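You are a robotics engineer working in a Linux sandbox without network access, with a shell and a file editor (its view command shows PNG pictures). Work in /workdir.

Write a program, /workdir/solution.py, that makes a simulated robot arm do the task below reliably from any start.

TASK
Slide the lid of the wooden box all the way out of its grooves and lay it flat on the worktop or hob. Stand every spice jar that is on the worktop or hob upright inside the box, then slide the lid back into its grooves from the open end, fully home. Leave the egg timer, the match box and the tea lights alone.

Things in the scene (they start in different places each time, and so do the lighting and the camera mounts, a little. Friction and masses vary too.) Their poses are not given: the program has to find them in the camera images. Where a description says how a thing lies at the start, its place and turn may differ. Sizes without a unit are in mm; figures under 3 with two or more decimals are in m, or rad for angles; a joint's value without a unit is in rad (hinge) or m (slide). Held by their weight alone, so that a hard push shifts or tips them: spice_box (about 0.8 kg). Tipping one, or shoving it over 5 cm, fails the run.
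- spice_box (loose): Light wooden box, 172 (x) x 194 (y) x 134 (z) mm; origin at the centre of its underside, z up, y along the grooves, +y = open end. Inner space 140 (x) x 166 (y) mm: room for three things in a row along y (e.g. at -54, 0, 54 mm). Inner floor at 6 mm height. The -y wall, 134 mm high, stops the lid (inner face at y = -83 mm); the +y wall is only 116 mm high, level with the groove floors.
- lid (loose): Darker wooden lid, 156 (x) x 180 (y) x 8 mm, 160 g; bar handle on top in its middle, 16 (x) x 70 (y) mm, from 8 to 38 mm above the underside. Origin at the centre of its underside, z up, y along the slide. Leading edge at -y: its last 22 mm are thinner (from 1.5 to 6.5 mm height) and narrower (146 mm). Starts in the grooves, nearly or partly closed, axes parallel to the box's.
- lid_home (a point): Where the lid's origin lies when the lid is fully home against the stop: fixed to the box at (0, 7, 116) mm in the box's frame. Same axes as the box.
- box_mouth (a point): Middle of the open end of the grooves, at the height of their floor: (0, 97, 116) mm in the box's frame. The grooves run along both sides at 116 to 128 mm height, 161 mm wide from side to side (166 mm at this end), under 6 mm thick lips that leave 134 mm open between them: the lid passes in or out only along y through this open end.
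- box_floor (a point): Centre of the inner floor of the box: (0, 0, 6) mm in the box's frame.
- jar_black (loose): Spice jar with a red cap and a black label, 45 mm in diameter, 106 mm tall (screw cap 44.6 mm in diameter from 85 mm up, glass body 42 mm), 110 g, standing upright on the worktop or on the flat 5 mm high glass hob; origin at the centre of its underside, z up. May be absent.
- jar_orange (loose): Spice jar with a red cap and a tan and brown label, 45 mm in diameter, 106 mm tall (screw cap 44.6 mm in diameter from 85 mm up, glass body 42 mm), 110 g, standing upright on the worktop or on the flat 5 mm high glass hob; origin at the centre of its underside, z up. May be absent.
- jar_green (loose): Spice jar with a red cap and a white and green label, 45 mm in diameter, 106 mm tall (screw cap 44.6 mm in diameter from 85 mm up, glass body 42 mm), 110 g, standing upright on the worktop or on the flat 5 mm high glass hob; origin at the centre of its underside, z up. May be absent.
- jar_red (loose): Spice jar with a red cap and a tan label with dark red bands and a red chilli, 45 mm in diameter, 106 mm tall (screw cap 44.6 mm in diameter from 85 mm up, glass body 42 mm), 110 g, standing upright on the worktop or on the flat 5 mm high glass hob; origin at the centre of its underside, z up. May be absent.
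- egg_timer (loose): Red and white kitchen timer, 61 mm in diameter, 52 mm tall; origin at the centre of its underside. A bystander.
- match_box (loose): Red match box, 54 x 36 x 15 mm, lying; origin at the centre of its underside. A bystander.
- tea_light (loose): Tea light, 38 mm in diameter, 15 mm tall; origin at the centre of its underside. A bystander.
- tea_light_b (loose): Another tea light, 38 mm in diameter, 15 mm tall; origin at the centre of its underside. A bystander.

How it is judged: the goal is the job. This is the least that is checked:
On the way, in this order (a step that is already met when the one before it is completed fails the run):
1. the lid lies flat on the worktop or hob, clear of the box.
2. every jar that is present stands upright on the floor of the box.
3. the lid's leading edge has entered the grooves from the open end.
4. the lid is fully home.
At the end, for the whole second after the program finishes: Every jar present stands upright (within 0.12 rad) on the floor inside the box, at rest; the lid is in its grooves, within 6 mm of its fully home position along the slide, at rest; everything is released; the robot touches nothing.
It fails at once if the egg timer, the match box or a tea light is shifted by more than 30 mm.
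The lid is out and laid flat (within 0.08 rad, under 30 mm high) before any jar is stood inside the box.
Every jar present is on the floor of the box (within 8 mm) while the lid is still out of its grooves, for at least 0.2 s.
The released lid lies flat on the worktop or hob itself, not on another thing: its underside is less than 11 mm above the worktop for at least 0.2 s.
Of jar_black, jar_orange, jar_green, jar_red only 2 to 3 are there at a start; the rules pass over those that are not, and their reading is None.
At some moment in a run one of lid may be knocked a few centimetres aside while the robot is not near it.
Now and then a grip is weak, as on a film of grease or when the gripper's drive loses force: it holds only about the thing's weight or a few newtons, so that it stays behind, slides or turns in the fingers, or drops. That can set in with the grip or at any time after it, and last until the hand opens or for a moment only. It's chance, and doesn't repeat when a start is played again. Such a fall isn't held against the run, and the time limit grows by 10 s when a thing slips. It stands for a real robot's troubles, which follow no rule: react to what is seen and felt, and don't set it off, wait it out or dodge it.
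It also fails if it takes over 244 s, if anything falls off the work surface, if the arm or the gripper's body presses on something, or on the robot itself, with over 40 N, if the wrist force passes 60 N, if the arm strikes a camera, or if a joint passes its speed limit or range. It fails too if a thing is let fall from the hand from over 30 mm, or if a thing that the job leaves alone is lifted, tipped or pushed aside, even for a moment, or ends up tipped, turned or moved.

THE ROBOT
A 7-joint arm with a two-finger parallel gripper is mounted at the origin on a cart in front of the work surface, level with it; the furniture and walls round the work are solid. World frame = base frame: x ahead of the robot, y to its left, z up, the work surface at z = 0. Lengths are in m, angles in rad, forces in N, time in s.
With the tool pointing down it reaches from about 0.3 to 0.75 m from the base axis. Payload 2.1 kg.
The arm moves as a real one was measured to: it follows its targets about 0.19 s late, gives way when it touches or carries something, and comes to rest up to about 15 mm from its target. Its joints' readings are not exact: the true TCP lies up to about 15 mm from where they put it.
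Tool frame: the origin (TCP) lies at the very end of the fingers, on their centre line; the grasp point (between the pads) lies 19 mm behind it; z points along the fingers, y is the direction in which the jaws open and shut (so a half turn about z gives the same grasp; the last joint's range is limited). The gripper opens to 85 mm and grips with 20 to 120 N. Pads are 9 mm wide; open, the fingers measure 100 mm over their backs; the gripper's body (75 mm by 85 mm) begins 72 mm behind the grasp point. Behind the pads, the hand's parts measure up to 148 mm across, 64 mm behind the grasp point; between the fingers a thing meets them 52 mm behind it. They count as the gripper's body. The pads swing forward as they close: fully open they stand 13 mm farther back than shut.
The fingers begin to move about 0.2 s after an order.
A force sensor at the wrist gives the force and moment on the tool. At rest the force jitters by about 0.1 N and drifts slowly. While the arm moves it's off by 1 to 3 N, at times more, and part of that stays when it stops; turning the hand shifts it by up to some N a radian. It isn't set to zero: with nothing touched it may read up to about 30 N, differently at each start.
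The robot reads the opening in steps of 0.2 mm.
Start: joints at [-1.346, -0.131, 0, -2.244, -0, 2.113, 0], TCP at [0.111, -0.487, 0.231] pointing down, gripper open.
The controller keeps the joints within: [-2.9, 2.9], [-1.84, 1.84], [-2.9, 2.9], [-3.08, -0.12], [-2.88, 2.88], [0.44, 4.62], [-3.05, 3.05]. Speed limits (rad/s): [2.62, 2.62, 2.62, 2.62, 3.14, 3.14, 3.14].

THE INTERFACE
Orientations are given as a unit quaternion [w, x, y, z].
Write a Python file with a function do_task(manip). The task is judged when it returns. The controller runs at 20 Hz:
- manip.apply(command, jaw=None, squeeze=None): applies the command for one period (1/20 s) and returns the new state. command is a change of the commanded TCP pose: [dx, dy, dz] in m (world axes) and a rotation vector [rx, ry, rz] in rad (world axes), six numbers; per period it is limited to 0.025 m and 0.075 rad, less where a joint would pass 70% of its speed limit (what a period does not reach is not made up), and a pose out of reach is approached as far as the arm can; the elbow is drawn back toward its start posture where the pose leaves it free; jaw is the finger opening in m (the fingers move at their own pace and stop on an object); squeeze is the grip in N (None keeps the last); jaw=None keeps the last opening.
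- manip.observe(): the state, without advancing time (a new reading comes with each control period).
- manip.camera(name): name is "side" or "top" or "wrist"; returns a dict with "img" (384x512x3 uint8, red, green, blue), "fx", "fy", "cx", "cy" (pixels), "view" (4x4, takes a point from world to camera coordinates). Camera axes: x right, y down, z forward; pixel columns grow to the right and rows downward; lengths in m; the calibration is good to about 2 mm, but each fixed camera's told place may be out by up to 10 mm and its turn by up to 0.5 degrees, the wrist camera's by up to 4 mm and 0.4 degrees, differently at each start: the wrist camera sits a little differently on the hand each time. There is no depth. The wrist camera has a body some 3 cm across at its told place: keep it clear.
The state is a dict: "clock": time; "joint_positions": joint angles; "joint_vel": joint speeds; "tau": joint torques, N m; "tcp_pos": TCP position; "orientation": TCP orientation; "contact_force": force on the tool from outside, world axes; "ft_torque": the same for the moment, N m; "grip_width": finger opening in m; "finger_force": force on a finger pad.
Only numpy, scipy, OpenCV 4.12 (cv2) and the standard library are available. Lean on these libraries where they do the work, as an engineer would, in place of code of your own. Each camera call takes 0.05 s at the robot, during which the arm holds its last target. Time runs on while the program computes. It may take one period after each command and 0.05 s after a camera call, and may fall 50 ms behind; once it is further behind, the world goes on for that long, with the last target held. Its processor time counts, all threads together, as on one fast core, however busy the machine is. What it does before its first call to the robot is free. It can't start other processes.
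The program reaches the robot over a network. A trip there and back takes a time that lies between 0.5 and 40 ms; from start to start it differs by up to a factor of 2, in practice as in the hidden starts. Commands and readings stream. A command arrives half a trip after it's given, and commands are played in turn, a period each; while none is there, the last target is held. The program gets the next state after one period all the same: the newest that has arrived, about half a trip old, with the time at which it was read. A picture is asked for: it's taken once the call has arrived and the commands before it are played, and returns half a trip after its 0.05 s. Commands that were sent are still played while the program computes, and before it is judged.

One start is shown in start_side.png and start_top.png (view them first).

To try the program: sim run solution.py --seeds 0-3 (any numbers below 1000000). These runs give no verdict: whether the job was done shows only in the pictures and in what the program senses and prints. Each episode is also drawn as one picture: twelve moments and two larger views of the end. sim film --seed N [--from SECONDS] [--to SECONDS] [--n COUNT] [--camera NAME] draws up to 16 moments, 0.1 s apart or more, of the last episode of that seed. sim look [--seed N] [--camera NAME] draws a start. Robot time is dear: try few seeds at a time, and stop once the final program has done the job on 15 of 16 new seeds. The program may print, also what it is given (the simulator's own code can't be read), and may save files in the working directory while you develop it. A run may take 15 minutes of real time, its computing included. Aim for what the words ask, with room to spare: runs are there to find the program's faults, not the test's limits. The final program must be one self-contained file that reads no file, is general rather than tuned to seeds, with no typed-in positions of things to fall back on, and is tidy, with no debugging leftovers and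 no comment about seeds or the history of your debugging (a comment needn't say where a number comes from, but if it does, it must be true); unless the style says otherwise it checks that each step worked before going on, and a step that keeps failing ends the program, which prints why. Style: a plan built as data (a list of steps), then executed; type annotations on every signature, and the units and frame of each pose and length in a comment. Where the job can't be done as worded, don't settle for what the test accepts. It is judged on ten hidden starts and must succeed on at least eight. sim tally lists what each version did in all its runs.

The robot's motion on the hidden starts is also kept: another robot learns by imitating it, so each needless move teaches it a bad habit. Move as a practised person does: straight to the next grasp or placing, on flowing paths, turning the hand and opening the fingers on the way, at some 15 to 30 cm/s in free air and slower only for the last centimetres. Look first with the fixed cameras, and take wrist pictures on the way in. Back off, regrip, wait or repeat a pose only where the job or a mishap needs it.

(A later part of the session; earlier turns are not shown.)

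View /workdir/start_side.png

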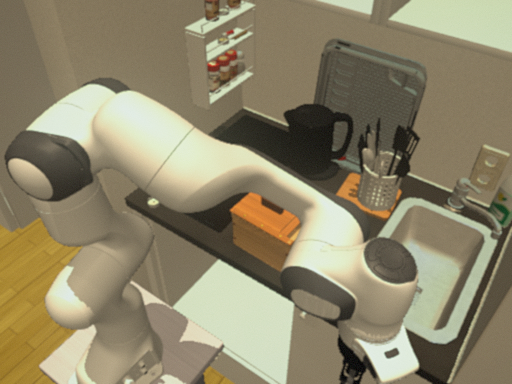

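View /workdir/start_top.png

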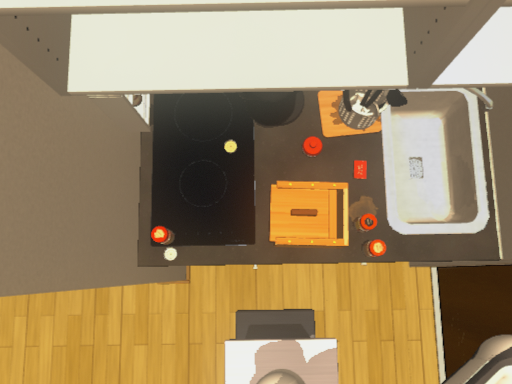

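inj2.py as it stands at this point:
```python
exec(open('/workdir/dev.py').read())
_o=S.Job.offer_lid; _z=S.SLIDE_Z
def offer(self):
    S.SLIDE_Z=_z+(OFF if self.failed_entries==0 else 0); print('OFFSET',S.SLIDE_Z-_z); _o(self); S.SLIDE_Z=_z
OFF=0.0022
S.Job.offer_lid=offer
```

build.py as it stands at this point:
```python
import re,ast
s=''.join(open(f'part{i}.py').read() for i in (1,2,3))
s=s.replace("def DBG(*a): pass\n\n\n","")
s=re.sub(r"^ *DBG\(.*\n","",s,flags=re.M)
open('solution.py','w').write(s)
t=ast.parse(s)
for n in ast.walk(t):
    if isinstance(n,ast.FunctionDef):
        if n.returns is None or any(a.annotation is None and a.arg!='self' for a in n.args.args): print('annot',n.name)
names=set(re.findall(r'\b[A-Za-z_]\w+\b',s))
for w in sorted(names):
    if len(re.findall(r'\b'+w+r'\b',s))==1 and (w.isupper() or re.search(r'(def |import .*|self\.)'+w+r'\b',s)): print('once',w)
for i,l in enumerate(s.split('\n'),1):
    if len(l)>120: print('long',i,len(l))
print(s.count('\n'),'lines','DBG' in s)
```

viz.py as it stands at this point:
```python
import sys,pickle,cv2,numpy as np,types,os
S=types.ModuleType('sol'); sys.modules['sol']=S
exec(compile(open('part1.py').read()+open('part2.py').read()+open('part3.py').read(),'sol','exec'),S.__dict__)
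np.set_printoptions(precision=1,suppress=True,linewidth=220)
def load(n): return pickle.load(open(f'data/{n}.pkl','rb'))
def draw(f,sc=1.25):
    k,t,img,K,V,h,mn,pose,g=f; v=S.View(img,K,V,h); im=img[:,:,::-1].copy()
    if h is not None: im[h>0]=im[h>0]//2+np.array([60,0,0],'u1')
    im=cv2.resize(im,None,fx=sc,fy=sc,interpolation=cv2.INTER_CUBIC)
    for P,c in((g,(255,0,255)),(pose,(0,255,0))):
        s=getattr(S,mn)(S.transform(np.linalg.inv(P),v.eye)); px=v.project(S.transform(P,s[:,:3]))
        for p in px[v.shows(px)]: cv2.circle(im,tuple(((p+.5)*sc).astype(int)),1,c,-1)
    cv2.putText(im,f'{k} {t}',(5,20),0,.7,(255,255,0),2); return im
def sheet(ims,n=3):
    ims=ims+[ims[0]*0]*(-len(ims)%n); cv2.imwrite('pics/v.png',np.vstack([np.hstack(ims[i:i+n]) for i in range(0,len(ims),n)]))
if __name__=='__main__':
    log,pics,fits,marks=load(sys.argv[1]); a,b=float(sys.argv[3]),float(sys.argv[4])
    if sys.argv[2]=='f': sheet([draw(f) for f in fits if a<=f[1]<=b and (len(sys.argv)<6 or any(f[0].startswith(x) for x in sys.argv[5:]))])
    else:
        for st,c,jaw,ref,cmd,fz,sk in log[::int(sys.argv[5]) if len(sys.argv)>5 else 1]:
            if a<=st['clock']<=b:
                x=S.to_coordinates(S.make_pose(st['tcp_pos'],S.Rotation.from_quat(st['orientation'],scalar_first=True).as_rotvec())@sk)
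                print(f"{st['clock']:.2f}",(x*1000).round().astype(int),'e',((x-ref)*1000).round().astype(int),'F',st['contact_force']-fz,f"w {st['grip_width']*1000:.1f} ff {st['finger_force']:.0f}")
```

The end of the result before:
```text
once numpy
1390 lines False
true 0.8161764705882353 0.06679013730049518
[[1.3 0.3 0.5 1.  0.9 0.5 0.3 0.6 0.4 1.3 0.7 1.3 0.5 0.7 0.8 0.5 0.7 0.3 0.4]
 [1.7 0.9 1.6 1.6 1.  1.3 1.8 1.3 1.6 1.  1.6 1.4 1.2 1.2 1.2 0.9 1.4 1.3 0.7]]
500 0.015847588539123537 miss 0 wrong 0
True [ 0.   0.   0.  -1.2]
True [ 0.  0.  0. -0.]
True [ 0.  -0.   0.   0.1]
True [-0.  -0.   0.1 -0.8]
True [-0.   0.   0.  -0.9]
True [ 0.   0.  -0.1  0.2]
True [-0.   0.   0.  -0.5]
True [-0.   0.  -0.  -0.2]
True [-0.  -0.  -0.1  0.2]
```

```bash
cd /workdir; sim run inj2.py --seeds 204 > out.txt; sed -n '/lid to the mouth/,/END/p' out.txt | cut -c1-170
```

```text
    24.49 == bring the lid to the mouth
    OFFSET 0.0021999999999999936
    25.64    lid_in_hand [ 574.1  136.5  126.3   11.4  -11.6 -121.2] d [ 0.5 -0.3  0.7 13.9 -0.1  4.8] 1.0 93 [  3.6 204.2 122.1  12.1 -10.8   6.5]
    26.14    mouth [ 544.   -63.6    4.3   -0.    -0.  -138. ] d [ -0.8   1.8   0.   -0.   -0.  -10.4] 0.72 49
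    26.39 == enter the grooves
    27.34    mouth [544.7 -68.3   4.4  -0.   -0.  -98.4] d [ 1.4 -4.6  0.1  0.  -0.  39.6] 0.89 121
    closing the box, enter the grooves: the lid caught at the mouth
    27.89 == bring the lid to the mouth
    OFFSET 0.0
    28.25    lid_in_hand [ 564.1  135.7  124.5   -2.1    4.2 -111. ] d [ 0.   0.  -0.  -0.5  0.  -0.3] 1.0 93 [ -0.7 205.  120.1  -2.3   4.1 -12.6]
    28.8    mouth [545.1 -66.4   4.2  -0.   -0.  -96.9] d [ 0.2  2.  -0.2 -0.  -0.   1.5] 0.69 47
    29.5 == enter the grooves
    30.5    mouth [544.8 -68.5   4.5   0.   -0.  -95.5] d [-0.1 -2.2  0.2  0.  -0.   1.4] 0.82 111
    30.5 == push the lid home
    32.3    stop [ -0.4   4.6 117.1]
    32.65 == check that it is home
    33.56    box [ 543.1  -73.3    4.7   -0.2   -0.3 -101.6] d [-1.2 -5.   0.3 -0.1 -0.3 -6.2] 0.94 171
    Done: 2 jars stand in the box and the lid is home.
    WEAK 5.91 5.96 2 [32]
    END 33.5 r_7643841
```

```bash
cd /workdir; python3 build.py | tail -1; md5sum solution.py; sim run solution.py --seeds 300-305 2>&1 | tee fin3.txt | grep -v 'drawn\|printed' | sed 's/(forces.*limit)//'
```

```text
1390 lines False
476f956bb29fdfaae087d60a1569632f  solution.py
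seed 300: ran (30.82 s)
  peaks : {'wrist_N': 6.99, 'joint_speed': 0.25}
    Done: 2 jars stand in the box and the lid is home.
seed 301: ran (32.12 s)
  peaks : {'wrist_N': 6.86, 'joint_speed': 0.27}
    Done: 2 jars stand in the box and the lid is home.
seed 302: ran (37.08 s)
  peaks : {'wrist_N': 6.65, 'joint_speed': 0.29}
    Done: 3 jars stand in the box and the lid is home.
seed 303: ran (32.27 s)
  peaks : {'wrist_N': 7.14, 'joint_speed': 0.31}
    Done: 2 jars stand in the box and the lid is home.
seed 304: ran (36.55 s, 0.06 s of it while the program computed)
  peaks : {'wrist_N': 6.94, 'joint_speed': 0.31}
    opening the box, slide the lid out: the grip is weak
    opening the box, slide the lid out: it is not between the fingers
    Done: 2 jars stand in the box and the lid is home.
seed 305: ran (31.96 s)
  peaks : {'wrist_N': 6.02, 'joint_speed': 0.26}
    Done: 2 jars stand in the box and the lid is home.
6 run
```

```bash
cd /workdir; sim run solution.py --seeds 306-310 2>&1 | tee fin4.txt | grep -v 'drawn\|printed' | sed 's/(forces.*limit)//'; sim film --seed 304 --from 3.5 --to 12.5 --n 16 --camera side; grep -h drawn fin3.txt
```

```text
seed 306: ran (40.26 s, 0.05 s of it while the program computed)
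  peaks : {'wrist_N': 6.77, 'joint_speed': 0.27}
    Done: 3 jars stand in the box and the lid is home.
seed 307: ran (39.35 s)
  peaks : {'wrist_N': 7.0, 'joint_speed': 0.34}
    opening the box, slide the lid out: the grip is weak
    Done: 3 jars stand in the box and the lid is home.
seed 308: ran (37.93 s)
  peaks : {'wrist_N': 6.85, 'joint_speed': 0.26}
    Done: 3 jars stand in the box and the lid is home.
seed 309: ran (38.27 s, 0.05 s of it while the program computed)
  peaks : {'wrist_N': 7.25, 'joint_speed': 0.26}
    Done: 3 jars stand in the box and the lid is home.
seed 310: ran (37.27 s)
  peaks : {'wrist_N': 6.65, 'joint_speed': 0.25}
    Done: 3 jars stand in the box and the lid is home.
5 run
picture: /workdir/pics/part_3_304.png
seed 300 drawn, picture: /workdir/pics/film_86_300.png
seed 301 drawn, picture: /workdir/pics/film_86_301.png
seed 302 drawn, picture: /workdir/pics/film_86_302.png
seed 303 drawn, picture: /workdir/pics/film_86_303.png
seed 304 drawn, picture: /workdir/pics/film_86_304.png
seed 305 drawn, picture: /workdir/pics/film_86_305.png
```

View /workdir/pics/part_3_304.png

```bash
cd /workdir; sim run solution.py --seeds 311-315 2>&1 | tee fin5.txt | grep -v 'drawn\|printed' | sed 's/(forces.*limit)//'
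```

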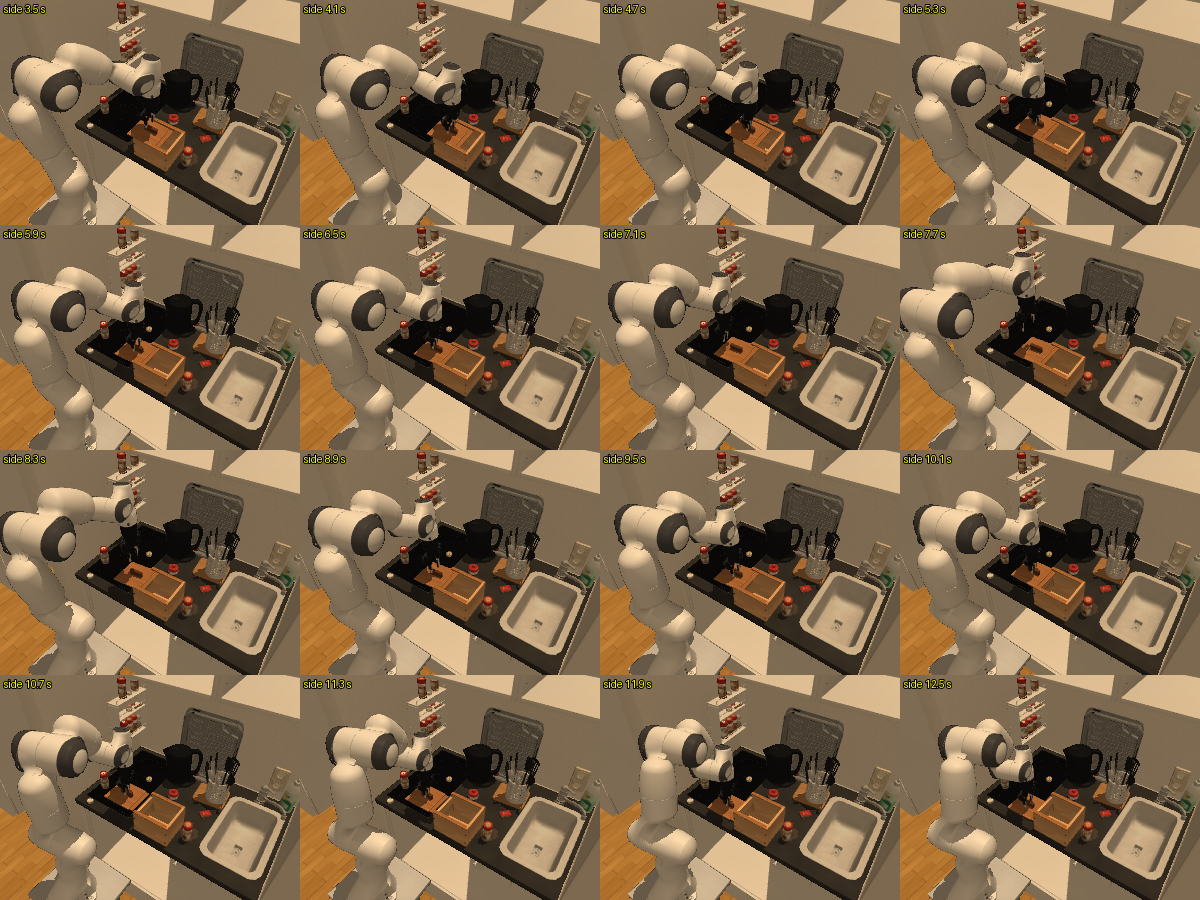

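```text
seed 311: ran (31.04 s)
  peaks : {'wrist_N': 7.1, 'joint_speed': 0.31}
    Done: 2 jars stand in the box and the lid is home.
seed 312: ran (33.16 s)
  peaks : {'wrist_N': 6.08, 'joint_speed': 0.24}
    Done: 2 jars stand in the box and the lid is home.
seed 313: ran (31.87 s, 0.05 s of it while the program computed)
  peaks : {'wrist_N': 7.02, 'joint_speed': 0.25}
    Done: 2 jars stand in the box and the lid is home.
seed 314: ran (38.9 s)
  peaks : {'wrist_N': 7.04, 'joint_speed': 0.4}
    Done: 3 jars stand in the box and the lid is home.
seed 315: ran (39.62 s)
  peaks : {'wrist_N': 5.58, 'joint_speed': 0.31}
    opening the box, slide the lid out: the grip is weak
    Done: 3 jars stand in the box and the lid is home.
5 run
```

```bash
cd /workdir; for s in $(seq 300 315); do sim look --seed $s --camera top | tail -1; done > looks.txt; head -2 looks.txt; cat > chk.py <<'E'
import cv2,glob,re,numpy as np
looks=[re.search(r'/\S+png',l).group(0) for l in open('looks.txt')]
rows=[]
for s,lk in zip(range(300,316),looks):
    f=cv2.imread(sorted(glob.glob(f'pics/film_*_{s}.png'))[-1]); st=cv2.resize(cv2.imread(lk),(600,450))
    crop=lambda im:cv2.resize(im[110:330,130:460],(330,220))
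    mid=cv2.resize(f[450+60:450+200,70:240],(267,220))
    r=np.hstack([crop(st),crop(f[675:,600:]),mid,cv2.resize(f[675:675+380,:600],(347,220))]); cv2.putText(r,str(s),(4,20),0,.7,(0,255,255),2); rows.append(r)
for k in (0,1): cv2.imwrite(f'pics/chk{k}.png',np.vstack(rows[8*k:8*k+8]))
E
python3 chk.py; sim tally | tail -25
```

View /workdir/pics/chk0.png

View /workdir/pics/chk1.png

```text
picture: /workdir/pics/look_5.png
picture: /workdir/pics/look_6.png
versions 1-1: 24 runs
version 2, probe2.py: 2 runs, on seeds 0-1; peak wrist force 1 N, highest fall 0 mm, largest shift of a thing to be left alone 0 mm
version 3, dev.py: 2 runs, on seeds 0-1; peak wrist force 81 N, highest fall 29 mm, largest shift of a thing to be left alone 0 mm
version 4, dev.py: 2 runs, on seeds 0,2; peak wrist force 10 N, highest fall 0 mm, largest shift of a thing to be left alone 0 mm
version 5, dev.py: 4 runs, on seeds 3-6; peak wrist force 18 N, highest fall 1 mm, largest shift of a thing to be left alone 0 mm
version 6, dev.py: 24 runs, on seeds 1,3,5,7-22; peak wrist force 28 N, highest fall 1 mm, largest shift of a thing to be left alone 26 mm
version 7, inj.py: 4 runs, on seeds 23-26; peak wrist force 51 N, highest fall 783 mm, largest shift of a thing to be left alone 0 mm
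version 8, dev.py: 5 runs, on seeds 27-30,101; peak wrist force 7 N, highest fall 0 mm, largest shift of a thing to be left alone 0 mm
version 9, solution.py: 4 runs, on seeds 100-103; peak wrist force 6 N, highest fall 0 mm, largest shift of a thing to be left alone 0 mm
version 10, solution.py: 6 runs, on seeds 200-205; peak wrist force 8 N, highest fall 0 mm, largest shift of a thing to be left alone 0 mm
version 11, inj2.py: 2 runs, on seeds 204; peak wrist force 6 N, highest fall 2 mm, largest shift of a thing to be left alone 20 mm
version 12, inj3.py: 1 runs, on seeds 103; peak wrist force 6 N, highest fall 0 mm, largest shift of a thing to be left alone 0 mm
version 13, solution.py as it stands: 16 runs, on seeds 300-315; peak wrist force 7 N, highest fall 0 mm, largest shift of a thing to be left alone 0 mm
```

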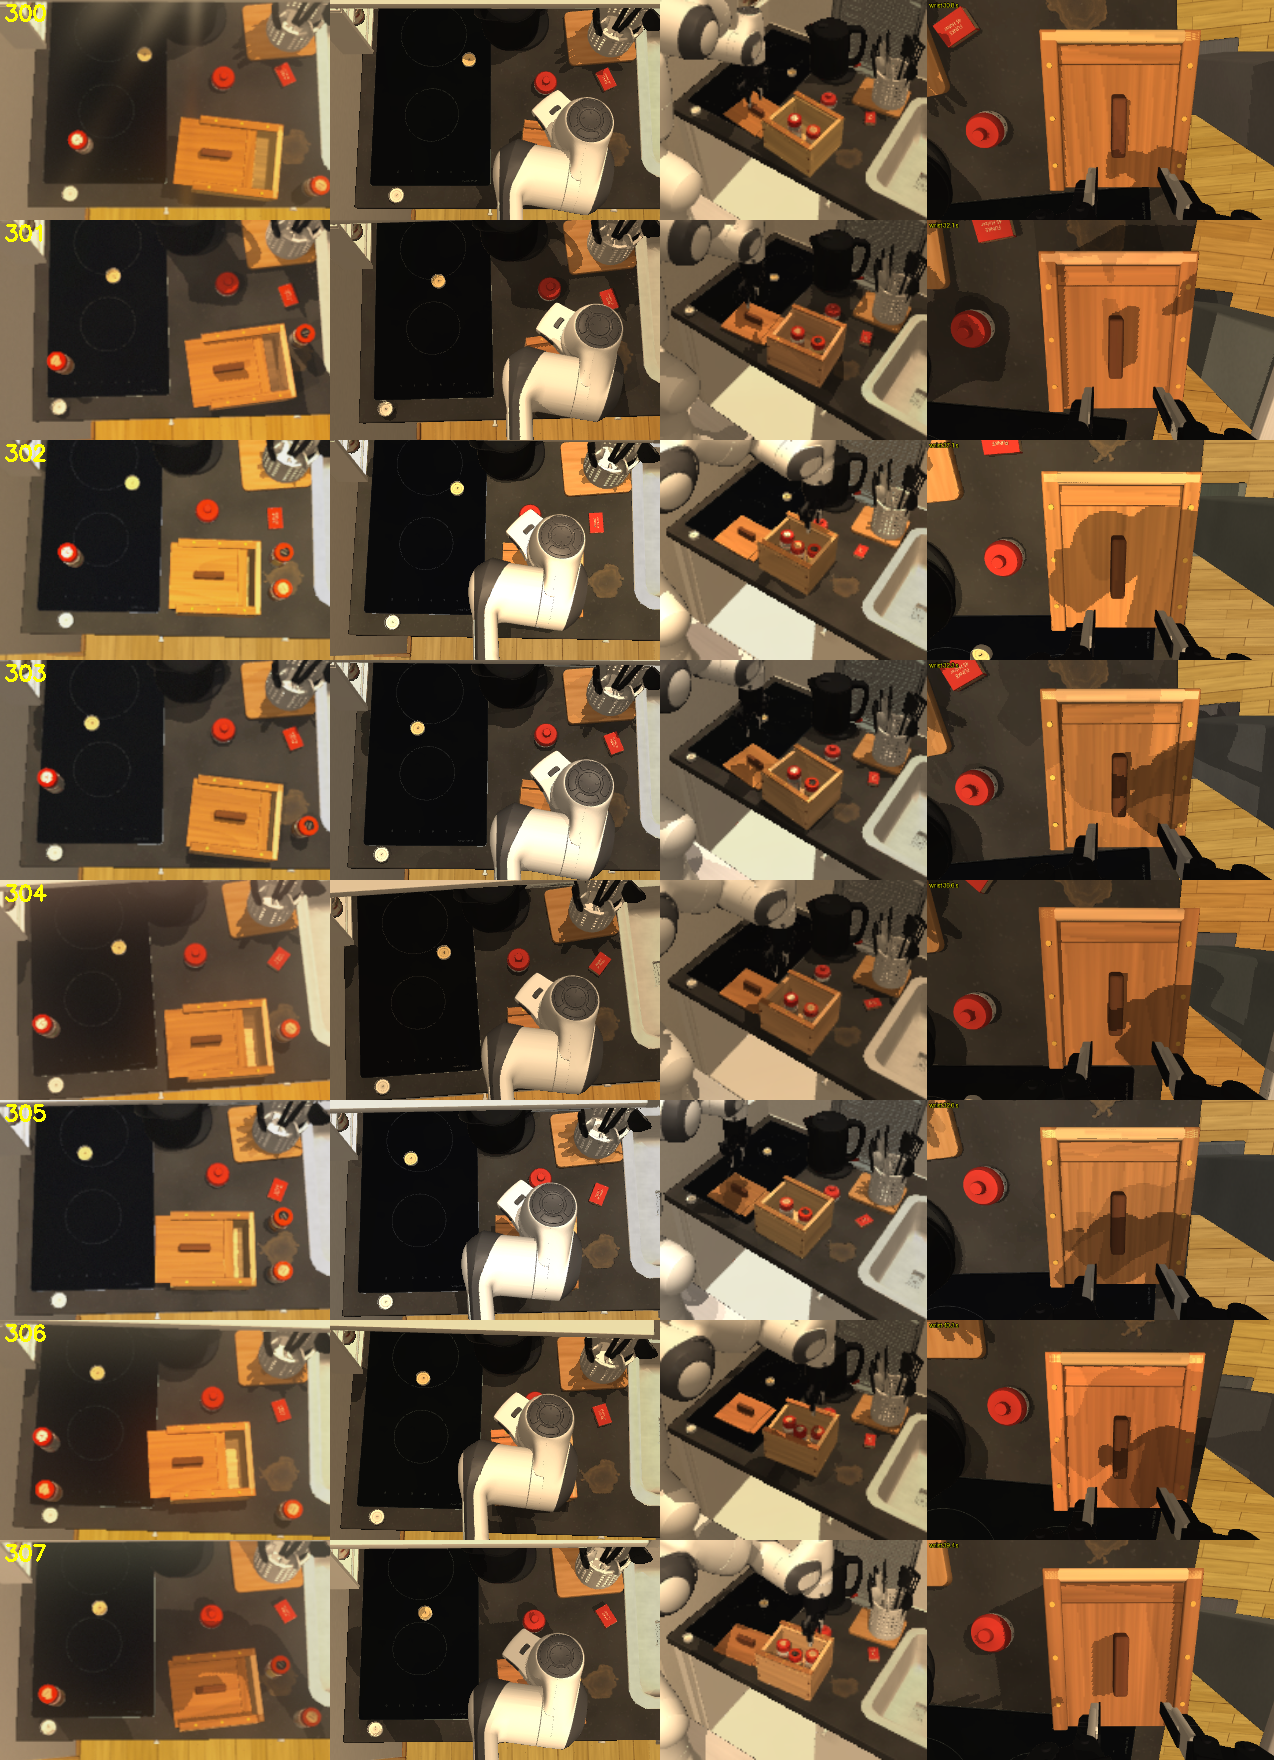

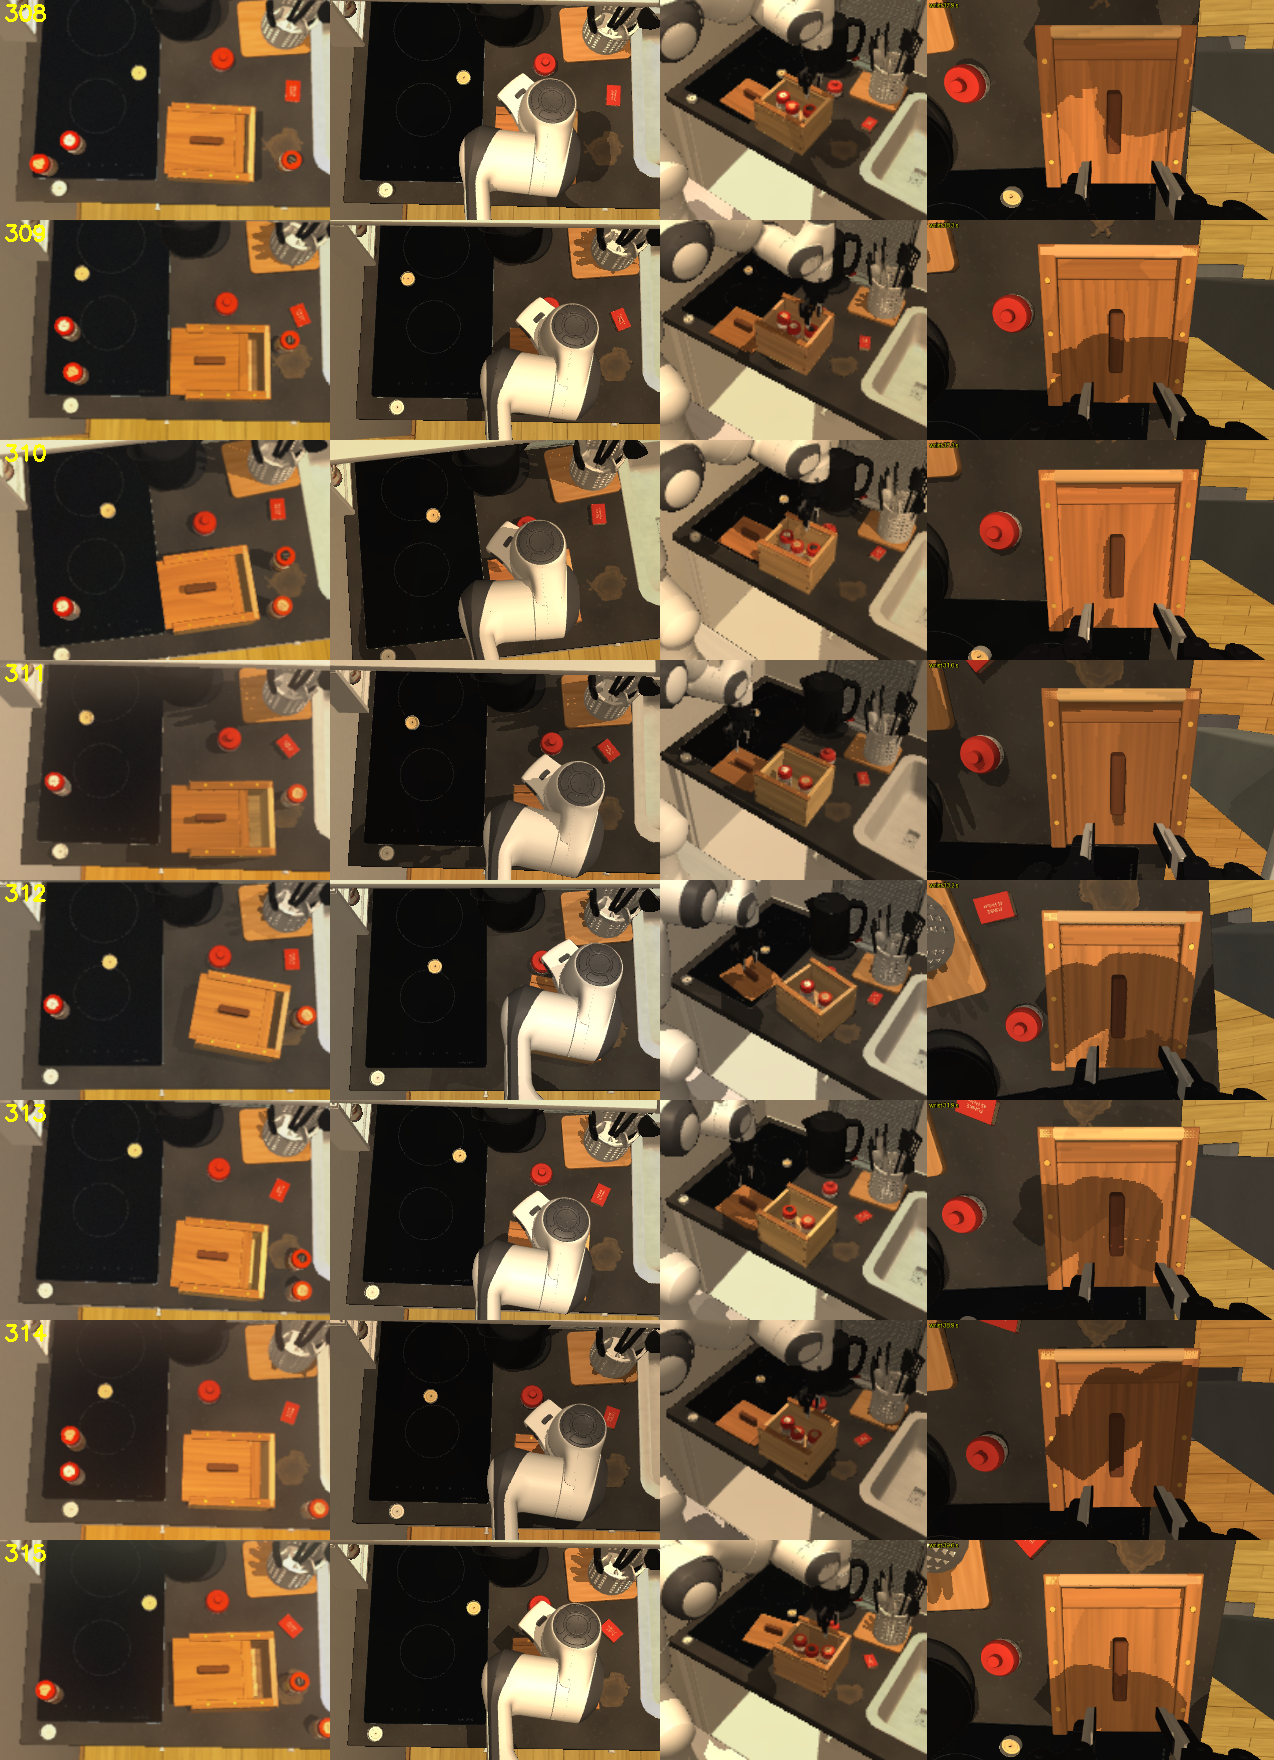

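```bash
cd /workdir; sim tally --help 2>&1 | head; ls -tr pics/film_* | tr '\n' ' '; cat > chk2.py <<'E'
import cv2,glob,re,os,numpy as np
fs=sorted(glob.glob('pics/film_*'),key=os.path.getmtime)
fs=[f for f in fs if 34<=int(f.split('_')[1])<=61]
ims=[]
for f in fs:
    im=cv2.imread(f); a=im[:225,:300]; b=im[450:675,900:]
    c=np.dstack([cv2.cvtColor(b,6),cv2.cvtColor(b,6),cv2.cvtColor(a,6)])
    c=cv2.resize(np.hstack([a[80:190,70:240],b[80:190,70:240]]),None,fx=1.8,fy=1.8,interpolation=cv2.INTER_CUBIC); cv2.putText(c,f[10:-4],(4,20),0,.7,(0,255,255),2); ims.append(c)
ims+=[ims[0]*0]*(-len(ims)%3)
cv2.imwrite('pics/v.png',np.vstack([np.hstack(ims[i:i+3]) for i in range(0,len(ims),3)])); print(len(fs))
E
python3 chk2.py
```

View /workdir/pics/v.png

```text
usage: sim tally [-h] [program]

positional arguments:
  program

options:
  -h, --help  show this help message and exit
pics/film_26_0.png pics/film_26_1.png pics/film_28_0.png pics/film_28_1.png pics/film_30_0.png pics/film_30_2.png pics/film_34_3.png pics/film_34_4.png pics/film_34_5.png pics/film_34_6.png pics/film_38_1.png pics/film_38_3.png pics/film_38_5.png pics/film_38_7.png pics/film_46_1.png pics/film_46_8.png pics/film_46_9.png pics/film_46_10.png pics/film_46_11.png pics/film_46_12.png pics/film_46_13.png pics/film_46_14.png pics/film_50_1.png pics/film_50_10.png pics/film_50_11.png pics/film_50_14.png pics/film_58_15.png pics/film_58_16.png pics/film_58_17.png pics/film_58_18.png pics/film_58_19.png pics/film_58_20.png pics/film_58_21.png pics/film_58_22.png pics/film_62_23.png pics/film_62_24.png pics/film_62_25.png pics/film_62_26.png pics/film_66_27.png pics/film_66_28.png pics/film_66_29.png pics/film_66_30.png pics/film_70_100.png pics/film_70_101.png pics/film_70_102.png pics/film_70_103.png pics/film_71_101.png pics/film_77_200.png pics/film_77_201.png pics/film_77_202.png pics/film_77_203.png pics/film_77_204.png pics/film_77_205.png pics/film_78_204.png pics/film_79_103.png pics/film_80_204.png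 pics/film_86_300.png pics/film_86_301.png pics/film_86_302.png pics/film_86_303.png pics/film_86_304.png pics/film_86_305.png pics/film_91_306.png pics/film_91_307.png pics/film_91_308.png pics/film_91_309.png pics/film_91_310.png pics/film_96_311.png pics/film_96_312.png pics/film_96_313.png pics/film_96_314.png pics/film_96_315.png 28
```

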